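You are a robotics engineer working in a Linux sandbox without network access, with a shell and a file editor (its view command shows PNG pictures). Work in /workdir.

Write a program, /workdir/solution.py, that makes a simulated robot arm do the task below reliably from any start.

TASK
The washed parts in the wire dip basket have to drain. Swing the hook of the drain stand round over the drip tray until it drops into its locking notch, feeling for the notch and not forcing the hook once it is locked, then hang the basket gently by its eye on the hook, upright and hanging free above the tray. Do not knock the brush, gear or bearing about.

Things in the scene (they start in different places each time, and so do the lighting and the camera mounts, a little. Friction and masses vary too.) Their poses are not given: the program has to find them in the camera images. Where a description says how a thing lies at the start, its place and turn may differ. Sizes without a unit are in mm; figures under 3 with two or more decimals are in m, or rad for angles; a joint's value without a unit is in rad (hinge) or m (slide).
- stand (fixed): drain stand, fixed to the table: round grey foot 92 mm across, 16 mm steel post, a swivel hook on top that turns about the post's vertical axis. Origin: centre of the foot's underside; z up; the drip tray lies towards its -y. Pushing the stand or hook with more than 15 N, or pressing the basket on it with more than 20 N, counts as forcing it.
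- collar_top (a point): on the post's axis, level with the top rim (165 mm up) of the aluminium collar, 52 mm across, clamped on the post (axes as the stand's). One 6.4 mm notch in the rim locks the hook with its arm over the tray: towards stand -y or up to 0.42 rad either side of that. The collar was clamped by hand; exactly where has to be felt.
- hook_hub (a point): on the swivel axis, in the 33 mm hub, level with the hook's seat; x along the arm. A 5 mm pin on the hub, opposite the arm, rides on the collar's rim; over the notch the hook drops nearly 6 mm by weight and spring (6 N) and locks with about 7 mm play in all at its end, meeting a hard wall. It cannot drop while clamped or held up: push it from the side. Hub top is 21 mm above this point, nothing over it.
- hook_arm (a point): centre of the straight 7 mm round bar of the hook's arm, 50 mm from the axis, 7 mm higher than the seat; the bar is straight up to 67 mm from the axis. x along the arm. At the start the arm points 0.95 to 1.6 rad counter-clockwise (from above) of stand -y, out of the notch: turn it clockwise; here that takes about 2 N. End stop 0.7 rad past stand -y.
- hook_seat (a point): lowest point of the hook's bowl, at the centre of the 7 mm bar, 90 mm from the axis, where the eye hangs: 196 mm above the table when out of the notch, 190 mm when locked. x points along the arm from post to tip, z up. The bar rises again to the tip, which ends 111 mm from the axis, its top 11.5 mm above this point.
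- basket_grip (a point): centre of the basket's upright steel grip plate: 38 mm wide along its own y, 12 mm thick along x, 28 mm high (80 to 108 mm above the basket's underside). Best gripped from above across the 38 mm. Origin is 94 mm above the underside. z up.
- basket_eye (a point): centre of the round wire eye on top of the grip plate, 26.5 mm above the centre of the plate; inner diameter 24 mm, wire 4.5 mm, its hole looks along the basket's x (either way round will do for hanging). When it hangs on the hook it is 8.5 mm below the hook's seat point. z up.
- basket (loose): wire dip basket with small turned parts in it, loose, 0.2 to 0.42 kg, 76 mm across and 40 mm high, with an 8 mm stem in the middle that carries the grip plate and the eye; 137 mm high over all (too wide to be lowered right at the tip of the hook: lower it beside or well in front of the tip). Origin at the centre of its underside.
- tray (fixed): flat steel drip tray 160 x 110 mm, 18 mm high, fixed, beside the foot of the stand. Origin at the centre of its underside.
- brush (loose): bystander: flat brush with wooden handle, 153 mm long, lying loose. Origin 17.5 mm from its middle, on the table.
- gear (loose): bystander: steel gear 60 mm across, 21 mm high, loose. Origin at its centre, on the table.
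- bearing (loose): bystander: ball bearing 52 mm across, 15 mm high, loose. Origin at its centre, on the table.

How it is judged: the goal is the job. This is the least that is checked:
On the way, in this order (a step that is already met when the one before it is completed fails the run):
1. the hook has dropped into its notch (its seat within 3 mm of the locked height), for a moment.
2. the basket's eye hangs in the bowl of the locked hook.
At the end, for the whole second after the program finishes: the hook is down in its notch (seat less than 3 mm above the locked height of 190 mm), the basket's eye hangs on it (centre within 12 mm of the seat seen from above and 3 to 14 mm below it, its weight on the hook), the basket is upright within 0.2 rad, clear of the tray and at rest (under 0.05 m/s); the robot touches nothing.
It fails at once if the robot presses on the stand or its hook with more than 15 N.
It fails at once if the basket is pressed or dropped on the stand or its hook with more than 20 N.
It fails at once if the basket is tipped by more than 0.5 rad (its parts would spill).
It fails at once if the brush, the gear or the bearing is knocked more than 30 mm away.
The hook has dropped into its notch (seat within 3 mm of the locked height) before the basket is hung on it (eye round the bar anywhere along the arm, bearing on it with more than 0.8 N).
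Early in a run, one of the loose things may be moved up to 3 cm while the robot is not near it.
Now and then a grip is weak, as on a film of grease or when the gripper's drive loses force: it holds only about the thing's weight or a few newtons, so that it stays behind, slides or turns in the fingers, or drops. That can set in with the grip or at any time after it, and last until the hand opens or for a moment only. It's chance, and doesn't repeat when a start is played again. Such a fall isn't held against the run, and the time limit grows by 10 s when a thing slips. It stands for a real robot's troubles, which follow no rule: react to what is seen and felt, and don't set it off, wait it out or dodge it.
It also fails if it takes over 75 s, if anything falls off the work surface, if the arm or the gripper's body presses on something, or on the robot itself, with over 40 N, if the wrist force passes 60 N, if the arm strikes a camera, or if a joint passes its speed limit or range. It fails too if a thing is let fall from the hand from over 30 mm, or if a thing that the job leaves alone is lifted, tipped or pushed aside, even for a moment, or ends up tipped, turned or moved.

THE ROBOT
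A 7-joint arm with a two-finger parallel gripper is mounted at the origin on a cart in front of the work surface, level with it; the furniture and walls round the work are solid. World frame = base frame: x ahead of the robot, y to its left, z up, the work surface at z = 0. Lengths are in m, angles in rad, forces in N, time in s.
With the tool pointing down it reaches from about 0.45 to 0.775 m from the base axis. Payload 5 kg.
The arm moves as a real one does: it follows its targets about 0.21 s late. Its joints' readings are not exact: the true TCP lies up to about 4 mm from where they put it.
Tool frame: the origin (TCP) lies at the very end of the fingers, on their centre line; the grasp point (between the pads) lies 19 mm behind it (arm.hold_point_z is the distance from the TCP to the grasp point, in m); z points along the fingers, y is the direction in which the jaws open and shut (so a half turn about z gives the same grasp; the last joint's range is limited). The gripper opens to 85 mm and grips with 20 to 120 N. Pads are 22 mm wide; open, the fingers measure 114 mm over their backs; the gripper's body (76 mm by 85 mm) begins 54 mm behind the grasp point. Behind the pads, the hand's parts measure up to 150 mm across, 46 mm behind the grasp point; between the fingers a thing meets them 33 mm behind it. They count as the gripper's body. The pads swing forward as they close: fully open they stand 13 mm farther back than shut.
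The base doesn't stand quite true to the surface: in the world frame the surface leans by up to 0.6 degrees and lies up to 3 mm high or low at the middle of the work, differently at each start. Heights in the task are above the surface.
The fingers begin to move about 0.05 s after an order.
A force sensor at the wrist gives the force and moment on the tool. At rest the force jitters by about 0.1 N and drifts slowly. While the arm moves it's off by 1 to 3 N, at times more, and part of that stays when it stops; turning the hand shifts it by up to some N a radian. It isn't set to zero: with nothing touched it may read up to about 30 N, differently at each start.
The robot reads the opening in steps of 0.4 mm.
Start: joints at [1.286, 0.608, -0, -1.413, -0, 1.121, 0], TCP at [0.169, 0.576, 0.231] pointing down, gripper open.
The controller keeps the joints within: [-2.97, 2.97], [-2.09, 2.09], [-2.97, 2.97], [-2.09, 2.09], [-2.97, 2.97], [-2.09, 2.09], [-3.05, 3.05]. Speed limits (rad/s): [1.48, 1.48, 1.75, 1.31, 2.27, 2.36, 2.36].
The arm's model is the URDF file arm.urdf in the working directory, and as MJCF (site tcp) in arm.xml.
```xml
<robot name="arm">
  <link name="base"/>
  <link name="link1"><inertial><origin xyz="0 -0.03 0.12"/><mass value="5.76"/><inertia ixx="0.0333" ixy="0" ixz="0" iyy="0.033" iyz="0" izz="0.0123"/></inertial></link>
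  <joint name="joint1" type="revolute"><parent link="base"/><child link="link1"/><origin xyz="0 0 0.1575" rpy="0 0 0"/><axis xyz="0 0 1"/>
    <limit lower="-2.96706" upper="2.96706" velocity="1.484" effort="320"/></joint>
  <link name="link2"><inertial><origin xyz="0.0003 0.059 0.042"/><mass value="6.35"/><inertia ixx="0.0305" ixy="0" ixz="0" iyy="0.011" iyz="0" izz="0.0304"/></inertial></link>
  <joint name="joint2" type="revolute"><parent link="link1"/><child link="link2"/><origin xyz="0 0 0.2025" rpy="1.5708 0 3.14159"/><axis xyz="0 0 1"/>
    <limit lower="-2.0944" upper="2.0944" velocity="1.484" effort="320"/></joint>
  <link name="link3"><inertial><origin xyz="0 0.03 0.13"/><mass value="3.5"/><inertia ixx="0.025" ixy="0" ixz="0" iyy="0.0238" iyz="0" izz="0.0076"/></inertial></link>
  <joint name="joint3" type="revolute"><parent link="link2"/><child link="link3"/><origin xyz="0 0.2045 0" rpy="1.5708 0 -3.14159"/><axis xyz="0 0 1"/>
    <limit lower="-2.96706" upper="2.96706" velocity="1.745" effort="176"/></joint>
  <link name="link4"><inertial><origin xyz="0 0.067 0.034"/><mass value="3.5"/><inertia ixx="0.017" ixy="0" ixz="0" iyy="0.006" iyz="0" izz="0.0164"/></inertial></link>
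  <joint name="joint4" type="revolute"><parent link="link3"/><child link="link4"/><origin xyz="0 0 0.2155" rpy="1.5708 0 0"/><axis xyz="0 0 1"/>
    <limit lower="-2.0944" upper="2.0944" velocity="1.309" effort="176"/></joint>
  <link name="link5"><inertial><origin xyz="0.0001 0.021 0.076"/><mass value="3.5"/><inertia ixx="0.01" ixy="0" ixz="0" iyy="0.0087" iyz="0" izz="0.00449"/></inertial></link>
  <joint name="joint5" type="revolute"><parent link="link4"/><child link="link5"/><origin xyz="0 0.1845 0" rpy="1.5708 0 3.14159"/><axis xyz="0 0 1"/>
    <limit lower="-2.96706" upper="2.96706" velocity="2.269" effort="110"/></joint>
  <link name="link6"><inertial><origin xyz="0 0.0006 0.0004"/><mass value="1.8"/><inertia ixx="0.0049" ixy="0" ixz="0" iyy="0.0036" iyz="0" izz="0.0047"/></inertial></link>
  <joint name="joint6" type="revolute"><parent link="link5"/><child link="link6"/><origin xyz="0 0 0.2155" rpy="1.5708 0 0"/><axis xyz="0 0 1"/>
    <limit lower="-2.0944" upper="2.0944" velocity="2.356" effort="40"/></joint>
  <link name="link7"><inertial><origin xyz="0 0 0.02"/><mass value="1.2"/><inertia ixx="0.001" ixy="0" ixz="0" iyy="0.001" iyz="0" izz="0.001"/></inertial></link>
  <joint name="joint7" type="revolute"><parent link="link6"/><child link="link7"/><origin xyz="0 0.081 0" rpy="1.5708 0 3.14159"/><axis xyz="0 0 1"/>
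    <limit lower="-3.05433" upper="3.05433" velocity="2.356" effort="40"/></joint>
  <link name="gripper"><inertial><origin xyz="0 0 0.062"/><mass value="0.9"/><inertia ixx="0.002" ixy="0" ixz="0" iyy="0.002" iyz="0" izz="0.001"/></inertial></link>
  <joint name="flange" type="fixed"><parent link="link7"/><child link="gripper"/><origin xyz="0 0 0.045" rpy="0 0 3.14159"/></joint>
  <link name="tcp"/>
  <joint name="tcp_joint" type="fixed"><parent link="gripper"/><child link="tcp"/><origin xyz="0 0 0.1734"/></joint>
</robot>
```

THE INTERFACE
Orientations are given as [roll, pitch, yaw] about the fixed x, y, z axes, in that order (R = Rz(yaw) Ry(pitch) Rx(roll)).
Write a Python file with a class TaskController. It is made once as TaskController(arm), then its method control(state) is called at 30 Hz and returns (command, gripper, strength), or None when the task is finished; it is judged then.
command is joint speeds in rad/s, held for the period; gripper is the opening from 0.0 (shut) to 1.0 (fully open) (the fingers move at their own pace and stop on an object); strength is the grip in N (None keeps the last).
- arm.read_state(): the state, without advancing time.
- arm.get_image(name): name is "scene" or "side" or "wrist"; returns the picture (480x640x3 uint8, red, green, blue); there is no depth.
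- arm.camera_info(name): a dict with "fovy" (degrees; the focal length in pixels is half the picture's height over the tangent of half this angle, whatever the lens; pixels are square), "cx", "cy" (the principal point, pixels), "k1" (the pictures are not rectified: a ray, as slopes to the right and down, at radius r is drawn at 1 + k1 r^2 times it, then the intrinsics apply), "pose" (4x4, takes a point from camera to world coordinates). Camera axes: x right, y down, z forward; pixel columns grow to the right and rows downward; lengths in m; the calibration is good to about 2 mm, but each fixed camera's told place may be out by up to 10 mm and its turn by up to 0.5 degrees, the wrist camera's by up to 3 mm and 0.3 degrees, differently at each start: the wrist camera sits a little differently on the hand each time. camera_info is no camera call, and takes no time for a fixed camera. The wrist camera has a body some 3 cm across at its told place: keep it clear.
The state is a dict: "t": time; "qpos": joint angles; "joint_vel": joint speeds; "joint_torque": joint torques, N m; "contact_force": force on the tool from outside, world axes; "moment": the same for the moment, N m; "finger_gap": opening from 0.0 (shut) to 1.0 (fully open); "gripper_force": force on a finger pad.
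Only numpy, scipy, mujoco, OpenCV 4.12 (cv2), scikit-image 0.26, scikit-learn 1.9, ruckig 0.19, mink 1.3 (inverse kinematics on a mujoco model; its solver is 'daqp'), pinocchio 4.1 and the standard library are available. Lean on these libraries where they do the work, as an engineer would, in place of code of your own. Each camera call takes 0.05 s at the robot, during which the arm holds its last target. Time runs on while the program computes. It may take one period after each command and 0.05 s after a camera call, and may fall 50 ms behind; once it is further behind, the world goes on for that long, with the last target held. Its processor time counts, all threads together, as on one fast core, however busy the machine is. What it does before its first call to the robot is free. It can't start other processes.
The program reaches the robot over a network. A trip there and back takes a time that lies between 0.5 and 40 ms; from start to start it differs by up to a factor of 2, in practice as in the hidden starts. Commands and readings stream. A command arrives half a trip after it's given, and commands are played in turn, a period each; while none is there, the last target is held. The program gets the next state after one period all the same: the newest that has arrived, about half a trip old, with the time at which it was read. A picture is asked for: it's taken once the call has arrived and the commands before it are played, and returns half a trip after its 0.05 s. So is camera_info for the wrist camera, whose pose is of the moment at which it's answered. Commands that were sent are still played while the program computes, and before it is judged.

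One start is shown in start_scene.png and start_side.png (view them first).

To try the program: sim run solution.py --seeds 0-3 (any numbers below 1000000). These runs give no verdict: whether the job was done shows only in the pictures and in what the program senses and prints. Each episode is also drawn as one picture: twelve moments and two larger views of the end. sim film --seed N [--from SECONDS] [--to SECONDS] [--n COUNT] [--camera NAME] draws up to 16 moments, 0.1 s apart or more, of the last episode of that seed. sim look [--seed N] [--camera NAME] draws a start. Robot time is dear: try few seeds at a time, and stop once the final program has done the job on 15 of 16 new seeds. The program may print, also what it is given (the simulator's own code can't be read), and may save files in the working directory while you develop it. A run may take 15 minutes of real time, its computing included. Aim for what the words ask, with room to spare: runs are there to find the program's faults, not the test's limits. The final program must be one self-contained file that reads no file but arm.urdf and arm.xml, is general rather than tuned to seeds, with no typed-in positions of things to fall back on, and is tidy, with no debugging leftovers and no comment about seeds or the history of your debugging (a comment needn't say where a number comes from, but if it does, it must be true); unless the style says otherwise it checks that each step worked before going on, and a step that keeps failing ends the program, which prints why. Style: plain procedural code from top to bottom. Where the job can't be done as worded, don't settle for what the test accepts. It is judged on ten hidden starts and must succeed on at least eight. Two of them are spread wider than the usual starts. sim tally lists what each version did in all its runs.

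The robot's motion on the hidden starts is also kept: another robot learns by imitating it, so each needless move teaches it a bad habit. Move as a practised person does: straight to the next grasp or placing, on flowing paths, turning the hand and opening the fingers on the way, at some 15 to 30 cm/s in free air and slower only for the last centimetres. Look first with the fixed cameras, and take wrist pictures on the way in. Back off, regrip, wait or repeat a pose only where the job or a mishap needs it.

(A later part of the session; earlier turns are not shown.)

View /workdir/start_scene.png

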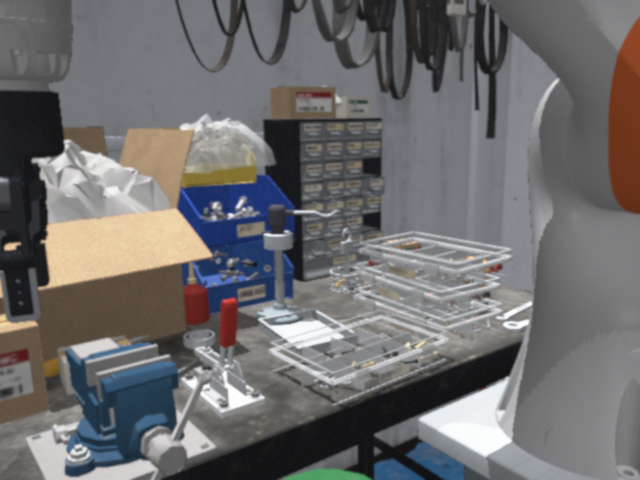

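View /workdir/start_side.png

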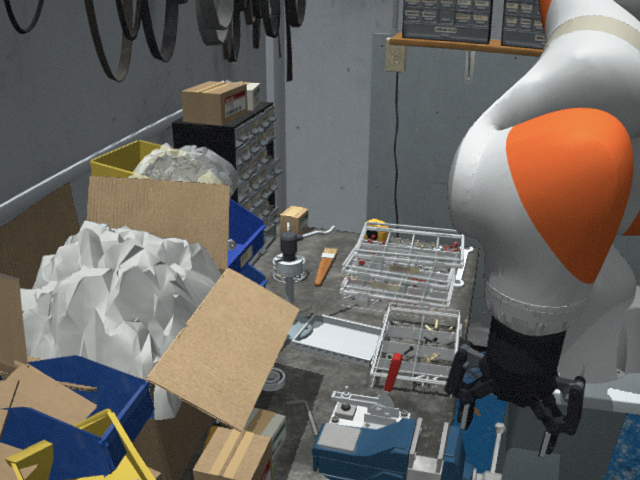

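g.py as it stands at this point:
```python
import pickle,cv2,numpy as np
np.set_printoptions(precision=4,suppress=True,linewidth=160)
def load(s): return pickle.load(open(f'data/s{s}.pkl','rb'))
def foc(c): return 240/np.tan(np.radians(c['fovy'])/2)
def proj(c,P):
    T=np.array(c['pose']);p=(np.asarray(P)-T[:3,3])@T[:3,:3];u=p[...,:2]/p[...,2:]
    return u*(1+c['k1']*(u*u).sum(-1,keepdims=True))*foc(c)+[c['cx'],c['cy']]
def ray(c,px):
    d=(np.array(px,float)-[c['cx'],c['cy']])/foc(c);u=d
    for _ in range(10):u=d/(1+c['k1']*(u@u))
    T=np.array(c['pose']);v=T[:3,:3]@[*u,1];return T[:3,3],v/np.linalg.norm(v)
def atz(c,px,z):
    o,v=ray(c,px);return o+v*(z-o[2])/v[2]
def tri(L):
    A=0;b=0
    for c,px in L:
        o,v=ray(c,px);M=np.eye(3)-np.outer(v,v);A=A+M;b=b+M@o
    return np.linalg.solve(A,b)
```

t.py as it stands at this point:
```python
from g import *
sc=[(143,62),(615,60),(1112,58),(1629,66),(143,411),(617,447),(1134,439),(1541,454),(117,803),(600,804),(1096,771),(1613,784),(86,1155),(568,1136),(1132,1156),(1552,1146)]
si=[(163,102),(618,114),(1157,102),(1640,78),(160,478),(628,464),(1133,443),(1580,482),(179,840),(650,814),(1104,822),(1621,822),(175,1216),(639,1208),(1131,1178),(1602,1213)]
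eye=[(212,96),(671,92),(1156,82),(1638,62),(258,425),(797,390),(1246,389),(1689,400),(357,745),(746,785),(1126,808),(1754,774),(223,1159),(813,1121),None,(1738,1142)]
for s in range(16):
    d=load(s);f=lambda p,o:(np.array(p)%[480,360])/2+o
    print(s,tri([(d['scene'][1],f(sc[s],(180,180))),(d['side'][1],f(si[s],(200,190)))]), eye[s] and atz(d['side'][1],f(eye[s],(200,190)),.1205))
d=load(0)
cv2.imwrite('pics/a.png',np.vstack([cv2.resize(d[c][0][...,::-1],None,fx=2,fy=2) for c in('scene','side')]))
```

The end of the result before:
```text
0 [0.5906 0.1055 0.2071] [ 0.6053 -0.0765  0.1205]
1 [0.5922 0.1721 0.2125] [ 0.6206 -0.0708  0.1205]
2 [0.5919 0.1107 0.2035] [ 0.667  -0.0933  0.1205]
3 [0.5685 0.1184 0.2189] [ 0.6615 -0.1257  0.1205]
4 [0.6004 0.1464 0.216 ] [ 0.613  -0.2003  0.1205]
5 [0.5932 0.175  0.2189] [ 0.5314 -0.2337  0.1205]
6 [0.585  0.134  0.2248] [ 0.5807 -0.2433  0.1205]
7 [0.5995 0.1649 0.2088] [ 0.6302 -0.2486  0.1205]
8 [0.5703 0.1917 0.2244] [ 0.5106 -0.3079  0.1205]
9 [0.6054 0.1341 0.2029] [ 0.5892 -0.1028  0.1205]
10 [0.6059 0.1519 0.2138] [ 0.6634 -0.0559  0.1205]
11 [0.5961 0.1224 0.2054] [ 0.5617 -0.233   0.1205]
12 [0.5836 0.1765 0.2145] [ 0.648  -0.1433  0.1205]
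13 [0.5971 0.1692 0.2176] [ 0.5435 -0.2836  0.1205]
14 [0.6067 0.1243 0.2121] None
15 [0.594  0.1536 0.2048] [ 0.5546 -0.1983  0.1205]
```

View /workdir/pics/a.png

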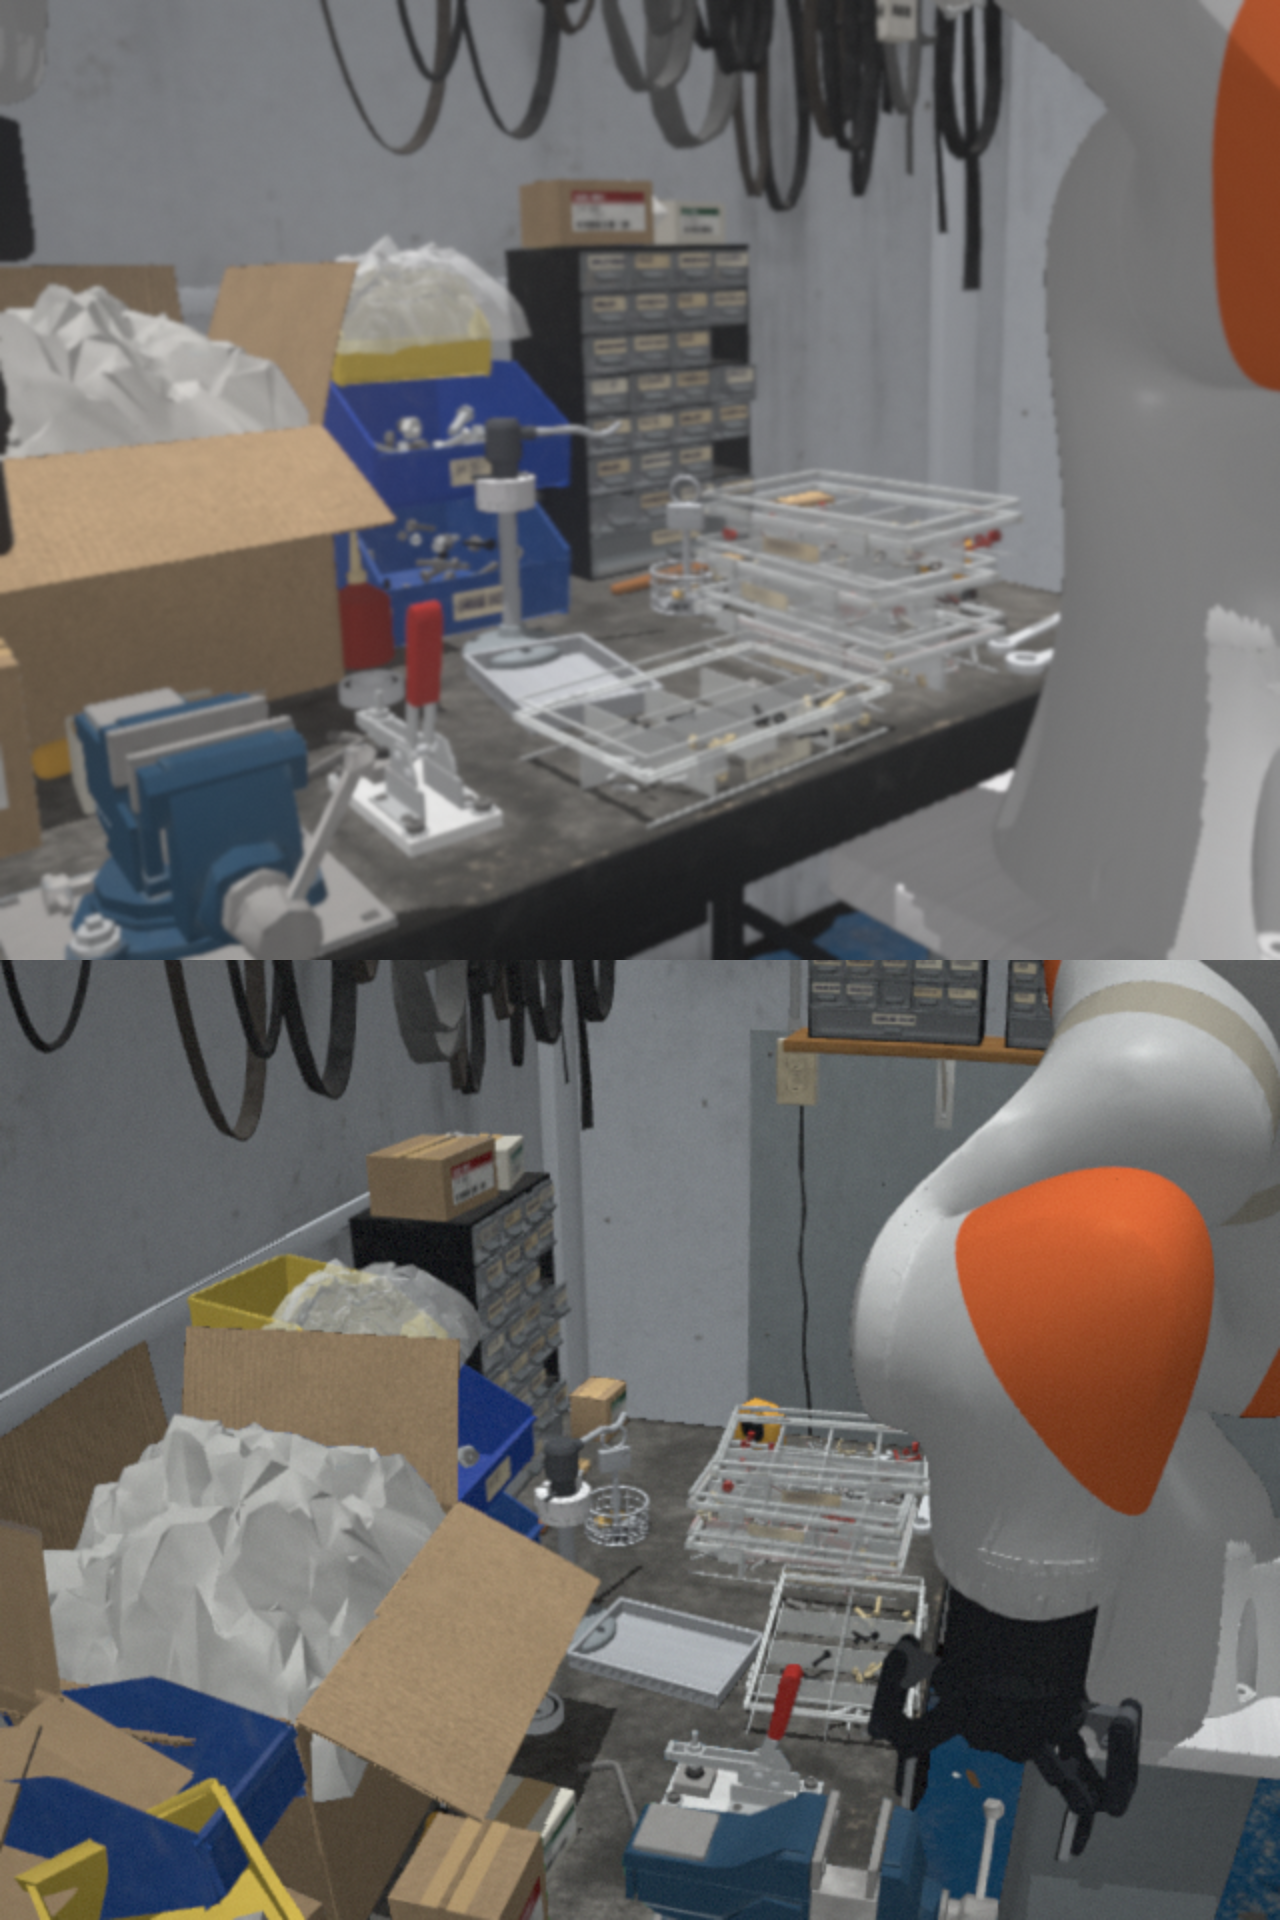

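```bash
cd /workdir; cat > t.py <<'E'
from g import *
import mujoco
d=load(0)
for n,a,b in [('flap tip',(393,520),(598,622)),('flap hinge',(322,427),(470,545)),('clamp',(425,603),(793,708)),('rack near-far',(700,492),(690,540)),('rack far-far',(818,470),(737,447)),('rack nn',(905,530),(925,555)),('low rack',(755,643),(783,615)),('bin',(570,425),(533,450)),('cab',(748,245),(552,213)),('cab2',(580,250),(472,268))]:
    print(n,tri([(d['scene'][1],np.array(a)/2),(d['side'][1],np.array(b)/2)]))
print(atz(d['side'][1],(484/2,858/2),.18))
m=mujoco.MjModel.from_xml_path('arm.xml');D=mujoco.MjData(m);D.qpos[:]=d['st']['qpos'];mujoco.mj_forward(m,D)
T=np.eye(4);T[:3,:3]=D.site_xmat[0].reshape(3,3);T[:3,3]=D.site_xpos[0];print(T);print(np.linalg.inv(T)@d['wrist'][1]['pose'])
for s in range(0,16,3):print({k:v for k,v in load(s)['wrist'][1].items() if k!='pose'},load(s)['wrist'][1]['pose'][:3,3])
E
python3 t.py
```

```text
flap tip [0.5071 0.2541 0.1551]
flap hinge [0.6193 0.2587 0.2165]
clamp [0.3245 0.3192 0.1434]
rack near-far [ 0.489  -0.0159  0.1199]
rack far-far [ 0.4822 -0.1716  0.1378]
rack nn [ 0.2454 -0.0126  0.1313]
low rack [ 0.3932 -0.0085  0.0239]
bin [ 0.6683 -0.0129  0.1821]
cab [ 0.76   -0.3356  0.3537]
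cab2 [ 0.7631 -0.0979  0.3518]
[0.4704 0.5916 0.18  ]
[[ 0.281   0.9597 -0.      0.1686]
 [ 0.9597 -0.281   0.      0.5758]
 [ 0.     -0.     -1.      0.2313]
 [ 0.      0.      0.      1.    ]]
[[-0.0002 -0.9444 -0.3287  0.0851]
 [ 1.      0.0002 -0.0012 -0.0135]
 [ 0.0012 -0.3287  0.9444 -0.1426]
 [ 0.      0.      0.      1.    ]]
{'fovy': 60.52514445476596, 'cx': 312.156971645995, 'cy': 233.6597388795424, 'k1': -0.054382955387070483} [0.1795 0.6613 0.3739]
{'fovy': 60.52514445476596, 'cx': 312.156971645995, 'cy': 233.6597388795424, 'k1': -0.054382955387070483} [0.1795 0.6613 0.3739]
{'fovy': 60.52514445476596, 'cx': 312.156971645995, 'cy': 233.6597388795424, 'k1': -0.054382955387070483} [0.1795 0.6613 0.3739]
{'fovy': 60.52514445476596, 'cx': 312.156971645995, 'cy': 233.6597388795424, 'k1': -0.054382955387070483} [0.1795 0.6613 0.3739]
{'fovy': 60.52514445476596, 'cx': 312.156971645995, 'cy': 233.6597388795424, 'k1': -0.054382955387070483} [0.1795 0.6613 0.3739]
{'fovy': 60.52514445476596, 'cx': 312.156971645995, 'cy': 233.6597388795424, 'k1': -0.054382955387070483} [0.1795 0.6613 0.3739]
```

```bash
cd /workdir; cat > probe1.py <<'E'
import numpy as np, pickle, mujoco
from scipy.spatial.transform import Rotation as Ro
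DT=1/30
m=mujoco.MjModel.from_xml_path('arm.xml');D=mujoco.MjData(m)
def fk(q):
    D.qpos[:]=q;mujoco.mj_kinematics(m,D);mujoco.mj_comPos(m,D);return D.site_xpos[0].copy(),D.site_xmat[0].reshape(3,3).copy()
def ik(q,x):
    q=q.copy();R=Ro.from_euler('xyz',[np.pi,0,x[3]]).as_matrix()
    for _ in range(4):
        p,r=fk(q);J=np.zeros((6,7));mujoco.mj_jacSite(m,D,J[:3],J[3:],0);J[:,2]=0
        q+=np.linalg.pinv(J)@np.r_[x[:3]-p,Ro.from_matrix(R@r.T).as_rotvec()]
    return q
class TaskController:
    def __init__(s, arm): s.arm=arm;s.g=s.run();s.log=[];s.pics=[]
    def control(s, st):
        s.st=st;c=next(s.g,None);s.log.append((st,s.q.copy()));return c
    def pic(s,tag):
        t0=s.st['t'];im=s.arm.get_image('wrist');st=s.arm.read_state();s.pics.append((tag,im,t0,st))
    def go(s,x,T,g=1,every=0):
        x0=s.x.copy();n=int(T*30)
        for i in range(1,n+16):
            u=min(1,i/n);u=u**3*(10-15*u+6*u*u);s.x=x0+(np.array(x)-x0)*u;q=ik(s.q,s.x);v=(q-s.q)/DT;s.q=q
            yield v,g,40
            if every and i%every==0 and i<n:s.pic('move')
        s.pic('still')
    def run(s):
        s.q=np.array(s.st['qpos']);p,R=fk(s.q);s.x=np.r_[p,np.arctan2(R[1,0],R[0,0])]
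        yield from s.go([.5,.15,.30,.3],2.5,1,15)
        yield from s.go([.56,.09,.27,1.1],1.3,0,10)
        yield from s.go([.54,0,.29,0],1.3,.7,10)
        yield from s.go([.54,-.15,.29,0],1.1,.7,8)
        yield from s.go([.54,-.28,.29,0],1.1,.7,8)
        yield from s.go([.62,-.15,.29,0],1.1,.45)
        yield from s.go([.57,-.15,.21,0],1.1,.7)
        k=int(abs(s.arm.camera_info('scene')['pose'][0][3])*1e7)%100000
        pickle.dump((s.log,s.pics),open(f'data/sur_{k}.pkl','wb'))
E
sim run probe1.py --seeds 2; sim run probe1.py --seeds 8;  sim run probe1.py --seeds 11
cat > t.py <<'E'
from g import *
for s,k in ((2,78658),(8,25955),(11,61207)):
    log,pics=pickle.load(open(f'data/sur_{k}.pkl','rb'))
    T=[p[1][...,::-1] for p in pics if p[0]=='still']+[pics[2][1][...,::-1],pics[14][1][...,::-1]]
    cv2.imwrite(f'pics/sur{s}.png',np.vstack([np.hstack(T[i:i+3]) for i in range(0,9,3)]))
    print([(round(p[2],3),round(p[3]['t'],3)) for p in pics[:8]]);print([round(l[0]['t'],3) for l in log[:36]])
E
python3 t.py
```

View /workdir/pics/sur2.png

View /workdir/pics/sur11.png

```text
seed 2: ran (16.29 s)
  peaks (forces smoothed over 0.04 s; joint_speed as a share of its limit): {'wrist_N': 3.34, 'joint_speed': 0.53}
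seed 2 drawn, picture: /workdir/pics/film_19_2.png
1 run
seed 8: ran (16.04 s)
  peaks (forces smoothed over 0.04 s; joint_speed as a share of its limit): {'wrist_N': 2.99, 'joint_speed': 0.53}
seed 8 drawn, picture: /workdir/pics/film_20_8.png
1 run
seed 11: ran (16.23 s)
  peaks (forces smoothed over 0.04 s; joint_speed as a share of its limit): {'wrist_N': 3.19, 'joint_speed': 0.53}
seed 11 drawn, picture: /workdir/pics/film_21_11.png
1 run
[(0.492, 0.567), (1.067, 1.142), (1.642, 1.725), (2.225, 2.308), (3.308, 3.383), (3.717, 3.792), (4.125, 4.208), (4.542, 4.625)]
[0.0, 0.025, 0.058, 0.092, 0.125, 0.158, 0.192, 0.225, 0.258, 0.292, 0.325, 0.358, 0.392, 0.425, 0.458, 0.492, 0.6, 0.633, 0.667, 0.7, 0.733, 0.767, 0.8, 0.833, 0.867, 0.9, 0.933, 0.967, 1.0, 1.033, 1.067, 1.175, 1.208, 1.242, 1.275, 1.308]
[(0.492, 0.558), (1.058, 1.133), (1.633, 1.7), (2.2, 2.267), (3.267, 3.342), (3.675, 3.742), (4.075, 4.15), (4.483, 4.55)]
[0.0, 0.025, 0.058, 0.092, 0.125, 0.158, 0.192, 0.225, 0.258, 0.292, 0.325, 0.358, 0.392, 0.425, 0.458, 0.492, 0.592, 0.625, 0.658, 0.692, 0.725, 0.758, 0.792, 0.825, 0.858, 0.892, 0.925, 0.958, 0.992, 1.025, 1.058, 1.167, 1.2, 1.233, 1.267, 1.3]
[(0.492, 0.575), (1.075, 1.15), (1.65, 1.725), (2.225, 2.3), (3.3, 3.375), (3.708, 3.792), (4.125, 4.2), (4.533, 4.608)]
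[0.0, 0.025, 0.058, 0.092, 0.125, 0.158, 0.192, 0.225, 0.258, 0.292, 0.325, 0.358, 0.392, 0.425, 0.458, 0.492, 0.608, 0.642, 0.675, 0.708, 0.742, 0.775, 0.808, 0.842, 0.875, 0.908, 0.942, 0.975, 1.008, 1.042, 1.075, 1.183, 1.217, 1.25, 1.283, 1.317]
```

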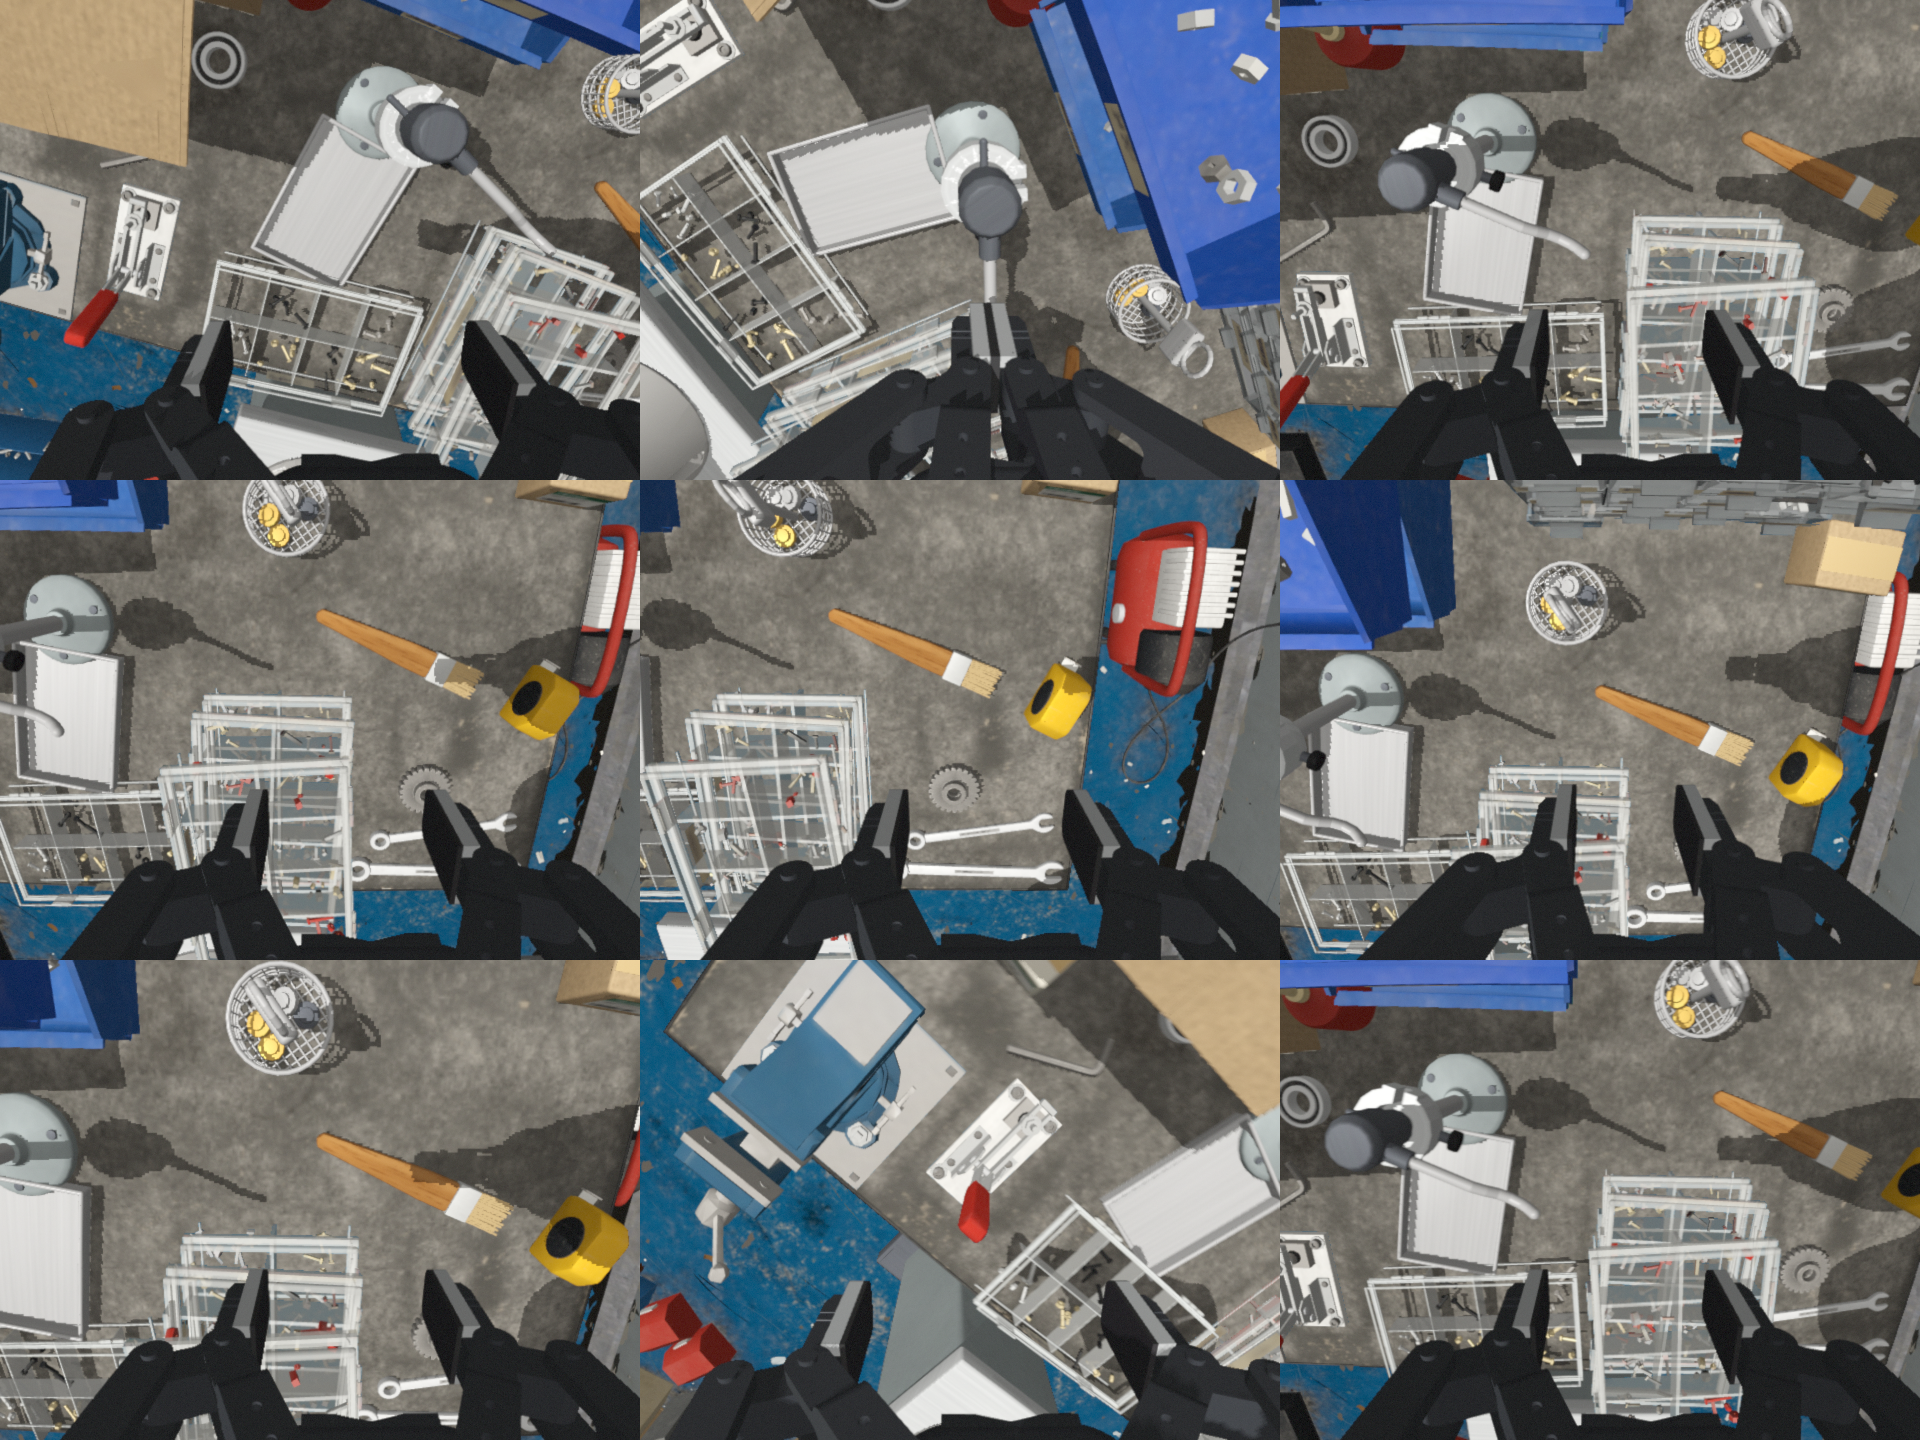

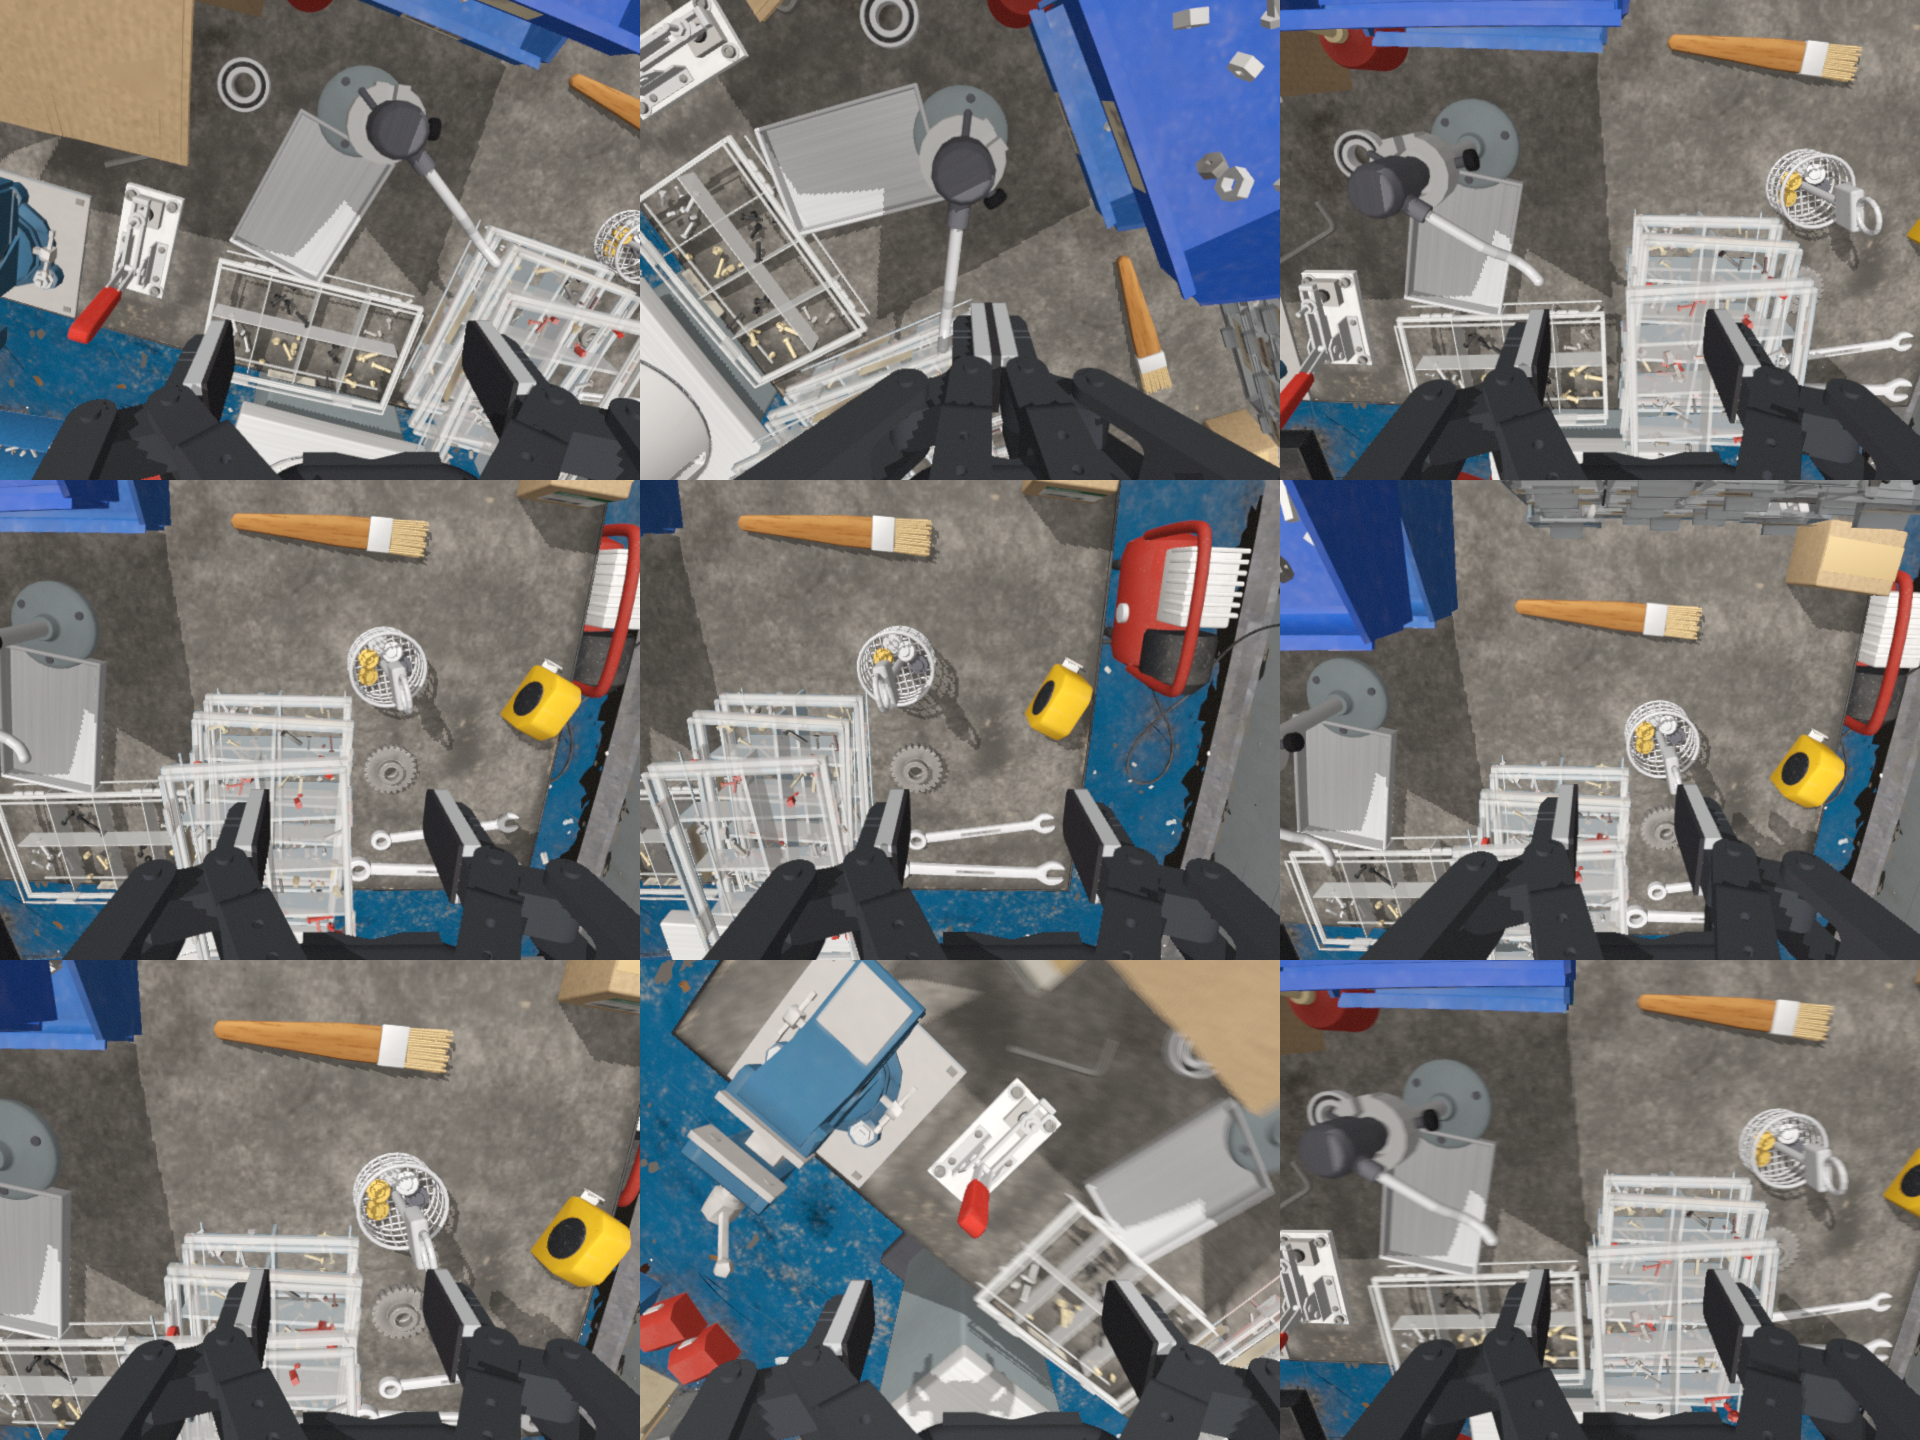

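```bash
cd /workdir; cat >> g.py <<'E'
from probe1 import fk
def Tq(q):
    p,R=fk(q);T=np.eye(4);T[:3,:3]=R;T[:3,3]=p;return T
_d=load(0);MOUNT=np.linalg.inv(Tq(_d['st']['qpos']))@_d['wrist'][1]['pose']
def wcam(q): return dict(_d['wrist'][1],pose=Tq(q)@MOUNT)
KEY={int(a):int(b) for a,b in map(str.split,open('keys.txt'))}
def sur(s): return pickle.load(open(f'data/sur_{KEY[s]}.pkl','rb'))
E
cat > t.py <<'E'
from g import *
log,pics=sur(2);S=[p for p in pics if p[0]=='still'];C=[wcam(p[3]['qpos']) for p in S]
def t(n,*a): print(n,tri([(C[x//640+3*(y//480)],(x%640,y%480)) for x,y in a]))
t('rack top L',(1629,287),(161,769),(643,765));t('rack top R',(1816,281),(349,761),(824,759))
t('rack mid R',(1802,244),(353,722),(845,720));t('rack low R',(1780,220),(351,698),(864,697));t('rack low L',(1634,217),(204,695),(717,695))
t('bin corner',(1630,20),(1372,650),(1195,308));t('hub',(440,133),(988,206),(1406,182));t('tip',(553,252),(1586,256),(61,733))
t('tape',(528,697),(1047,696),(1794,764))
print('cab',atz(C[5],(350,45),0),atz(C[5],(350,45),.2))
import matplotlib;matplotlib.use('Agg');import matplotlib.pyplot as P
tt=np.array([l[0]['t'] for l in log]);q=np.array([l[0]['qpos'] for l in log]);qc=np.array([l[1] for l in log]);F=np.array([l[0]['contact_force'] for l in log]);v=np.array([l[0]['joint_vel'] for l in log])
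f,a=P.subplots(4,1,figsize=(16,12));a[0].plot(tt,q[:,0],tt,qc[:,0]);a[1].plot(tt,v[:,0],'.-',tt[1:],np.diff(qc[:,0])*30,'.');a[1].plot(tt,v[:,3],'.-',tt[1:],np.diff(qc[:,3])*30,'.');a[2].plot(tt,F-F[0]);a[3].plot(tt,[l[0]['finger_gap'] for l in log]);a[3].plot(tt,[l[0]['gripper_force']/40 for l in log]);P.savefig('pics/a.png')
T=[]
for s in (2,8,11):
    log,pics=sur(s);S=[p for p in pics if p[0]=='still']
    b={2:(.667,-.1,.07),8:(.51,-.28,.07),11:(.55,-.23,.07)}[s]
    for i in (2,3,5,6):
        u=proj(wcam(S[i][3]['qpos']),b);T.append(cv2.resize(cv2.getRectSubPix(S[i][1],(160,160),tuple(u))[...,::-1],None,fx=3,fy=3,interpolation=cv2.INTER_CUBIC))
cv2.imwrite('pics/b.png',np.vstack([np.hstack(T[i:i+4]) for i in (0,4,8)]))
E
python3 t.py
```

View /workdir/pics/a.png

View /workdir/pics/b.png

```text
rack top L [ 0.4789 -0.0155  0.1418]
rack top R [ 0.4841 -0.1649  0.1398]
rack mid R [ 0.5001 -0.1719  0.0956]
rack low R [ 0.5038 -0.1763  0.0369]
rack low L [ 0.5077 -0.0277  0.0404]
bin corner [ 0.662  -0.0059  0.1946]
hub [0.578  0.1154 0.2137]
tip [0.5327 0.0166 0.2065]
tape [ 0.4997 -0.3663  0.0164]
cab [ 0.7484 -0.1727  0.    ] [ 0.7284 -0.156   0.2   ]
Traceback (most recent call last):
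  File "/workdir/t.py", line 9, in <module>
    import matplotlib;matplotlib.use('Agg');import matplotlib.pyplot as P
    ^^^^^^^^^^^^^^^^^
ModuleNotFoundError: No module named 'matplotlib'
```

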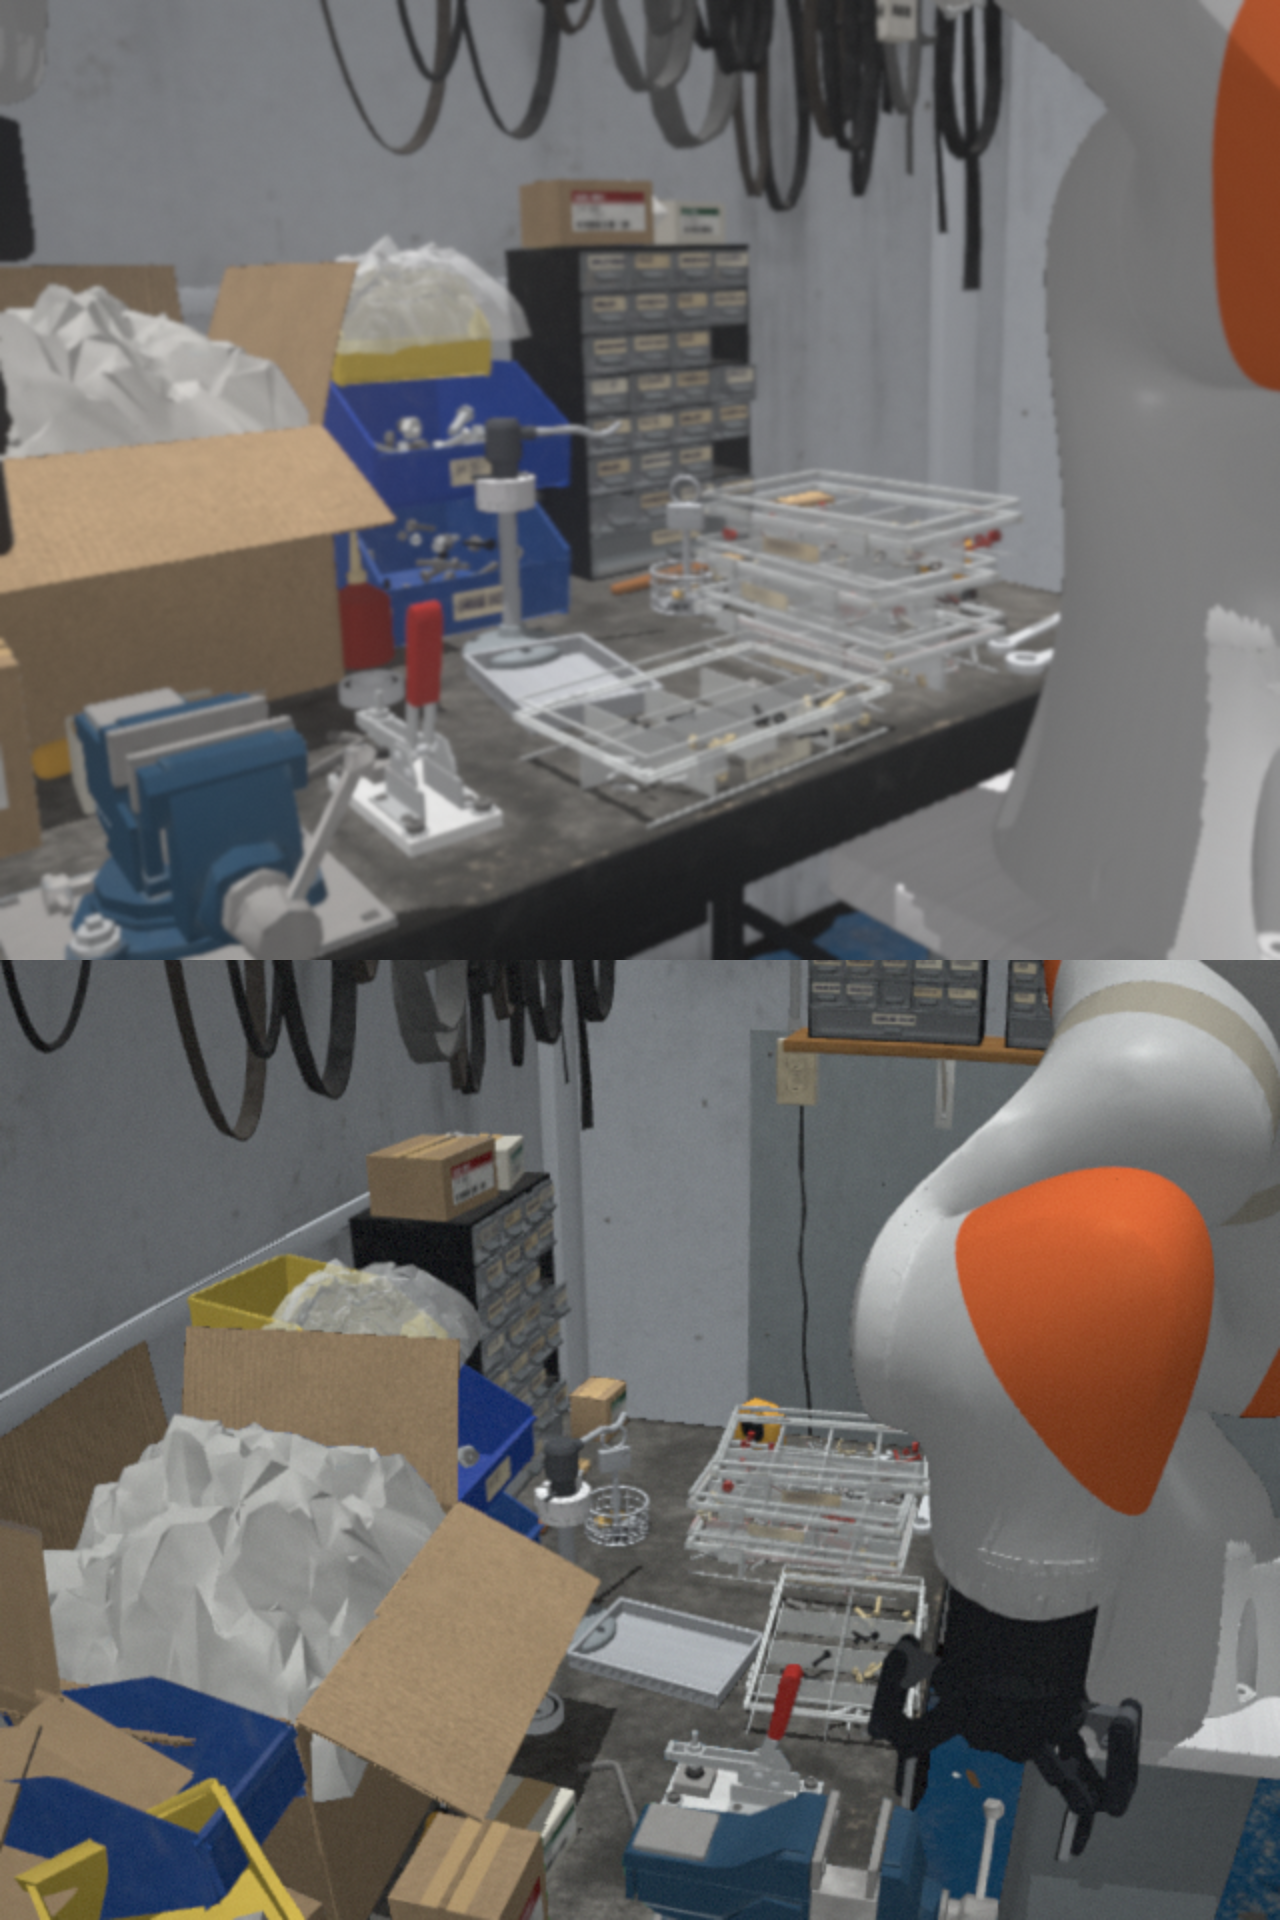

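```text
The path /workdir/pics/b.png does not exist. Please provide a valid path.
```

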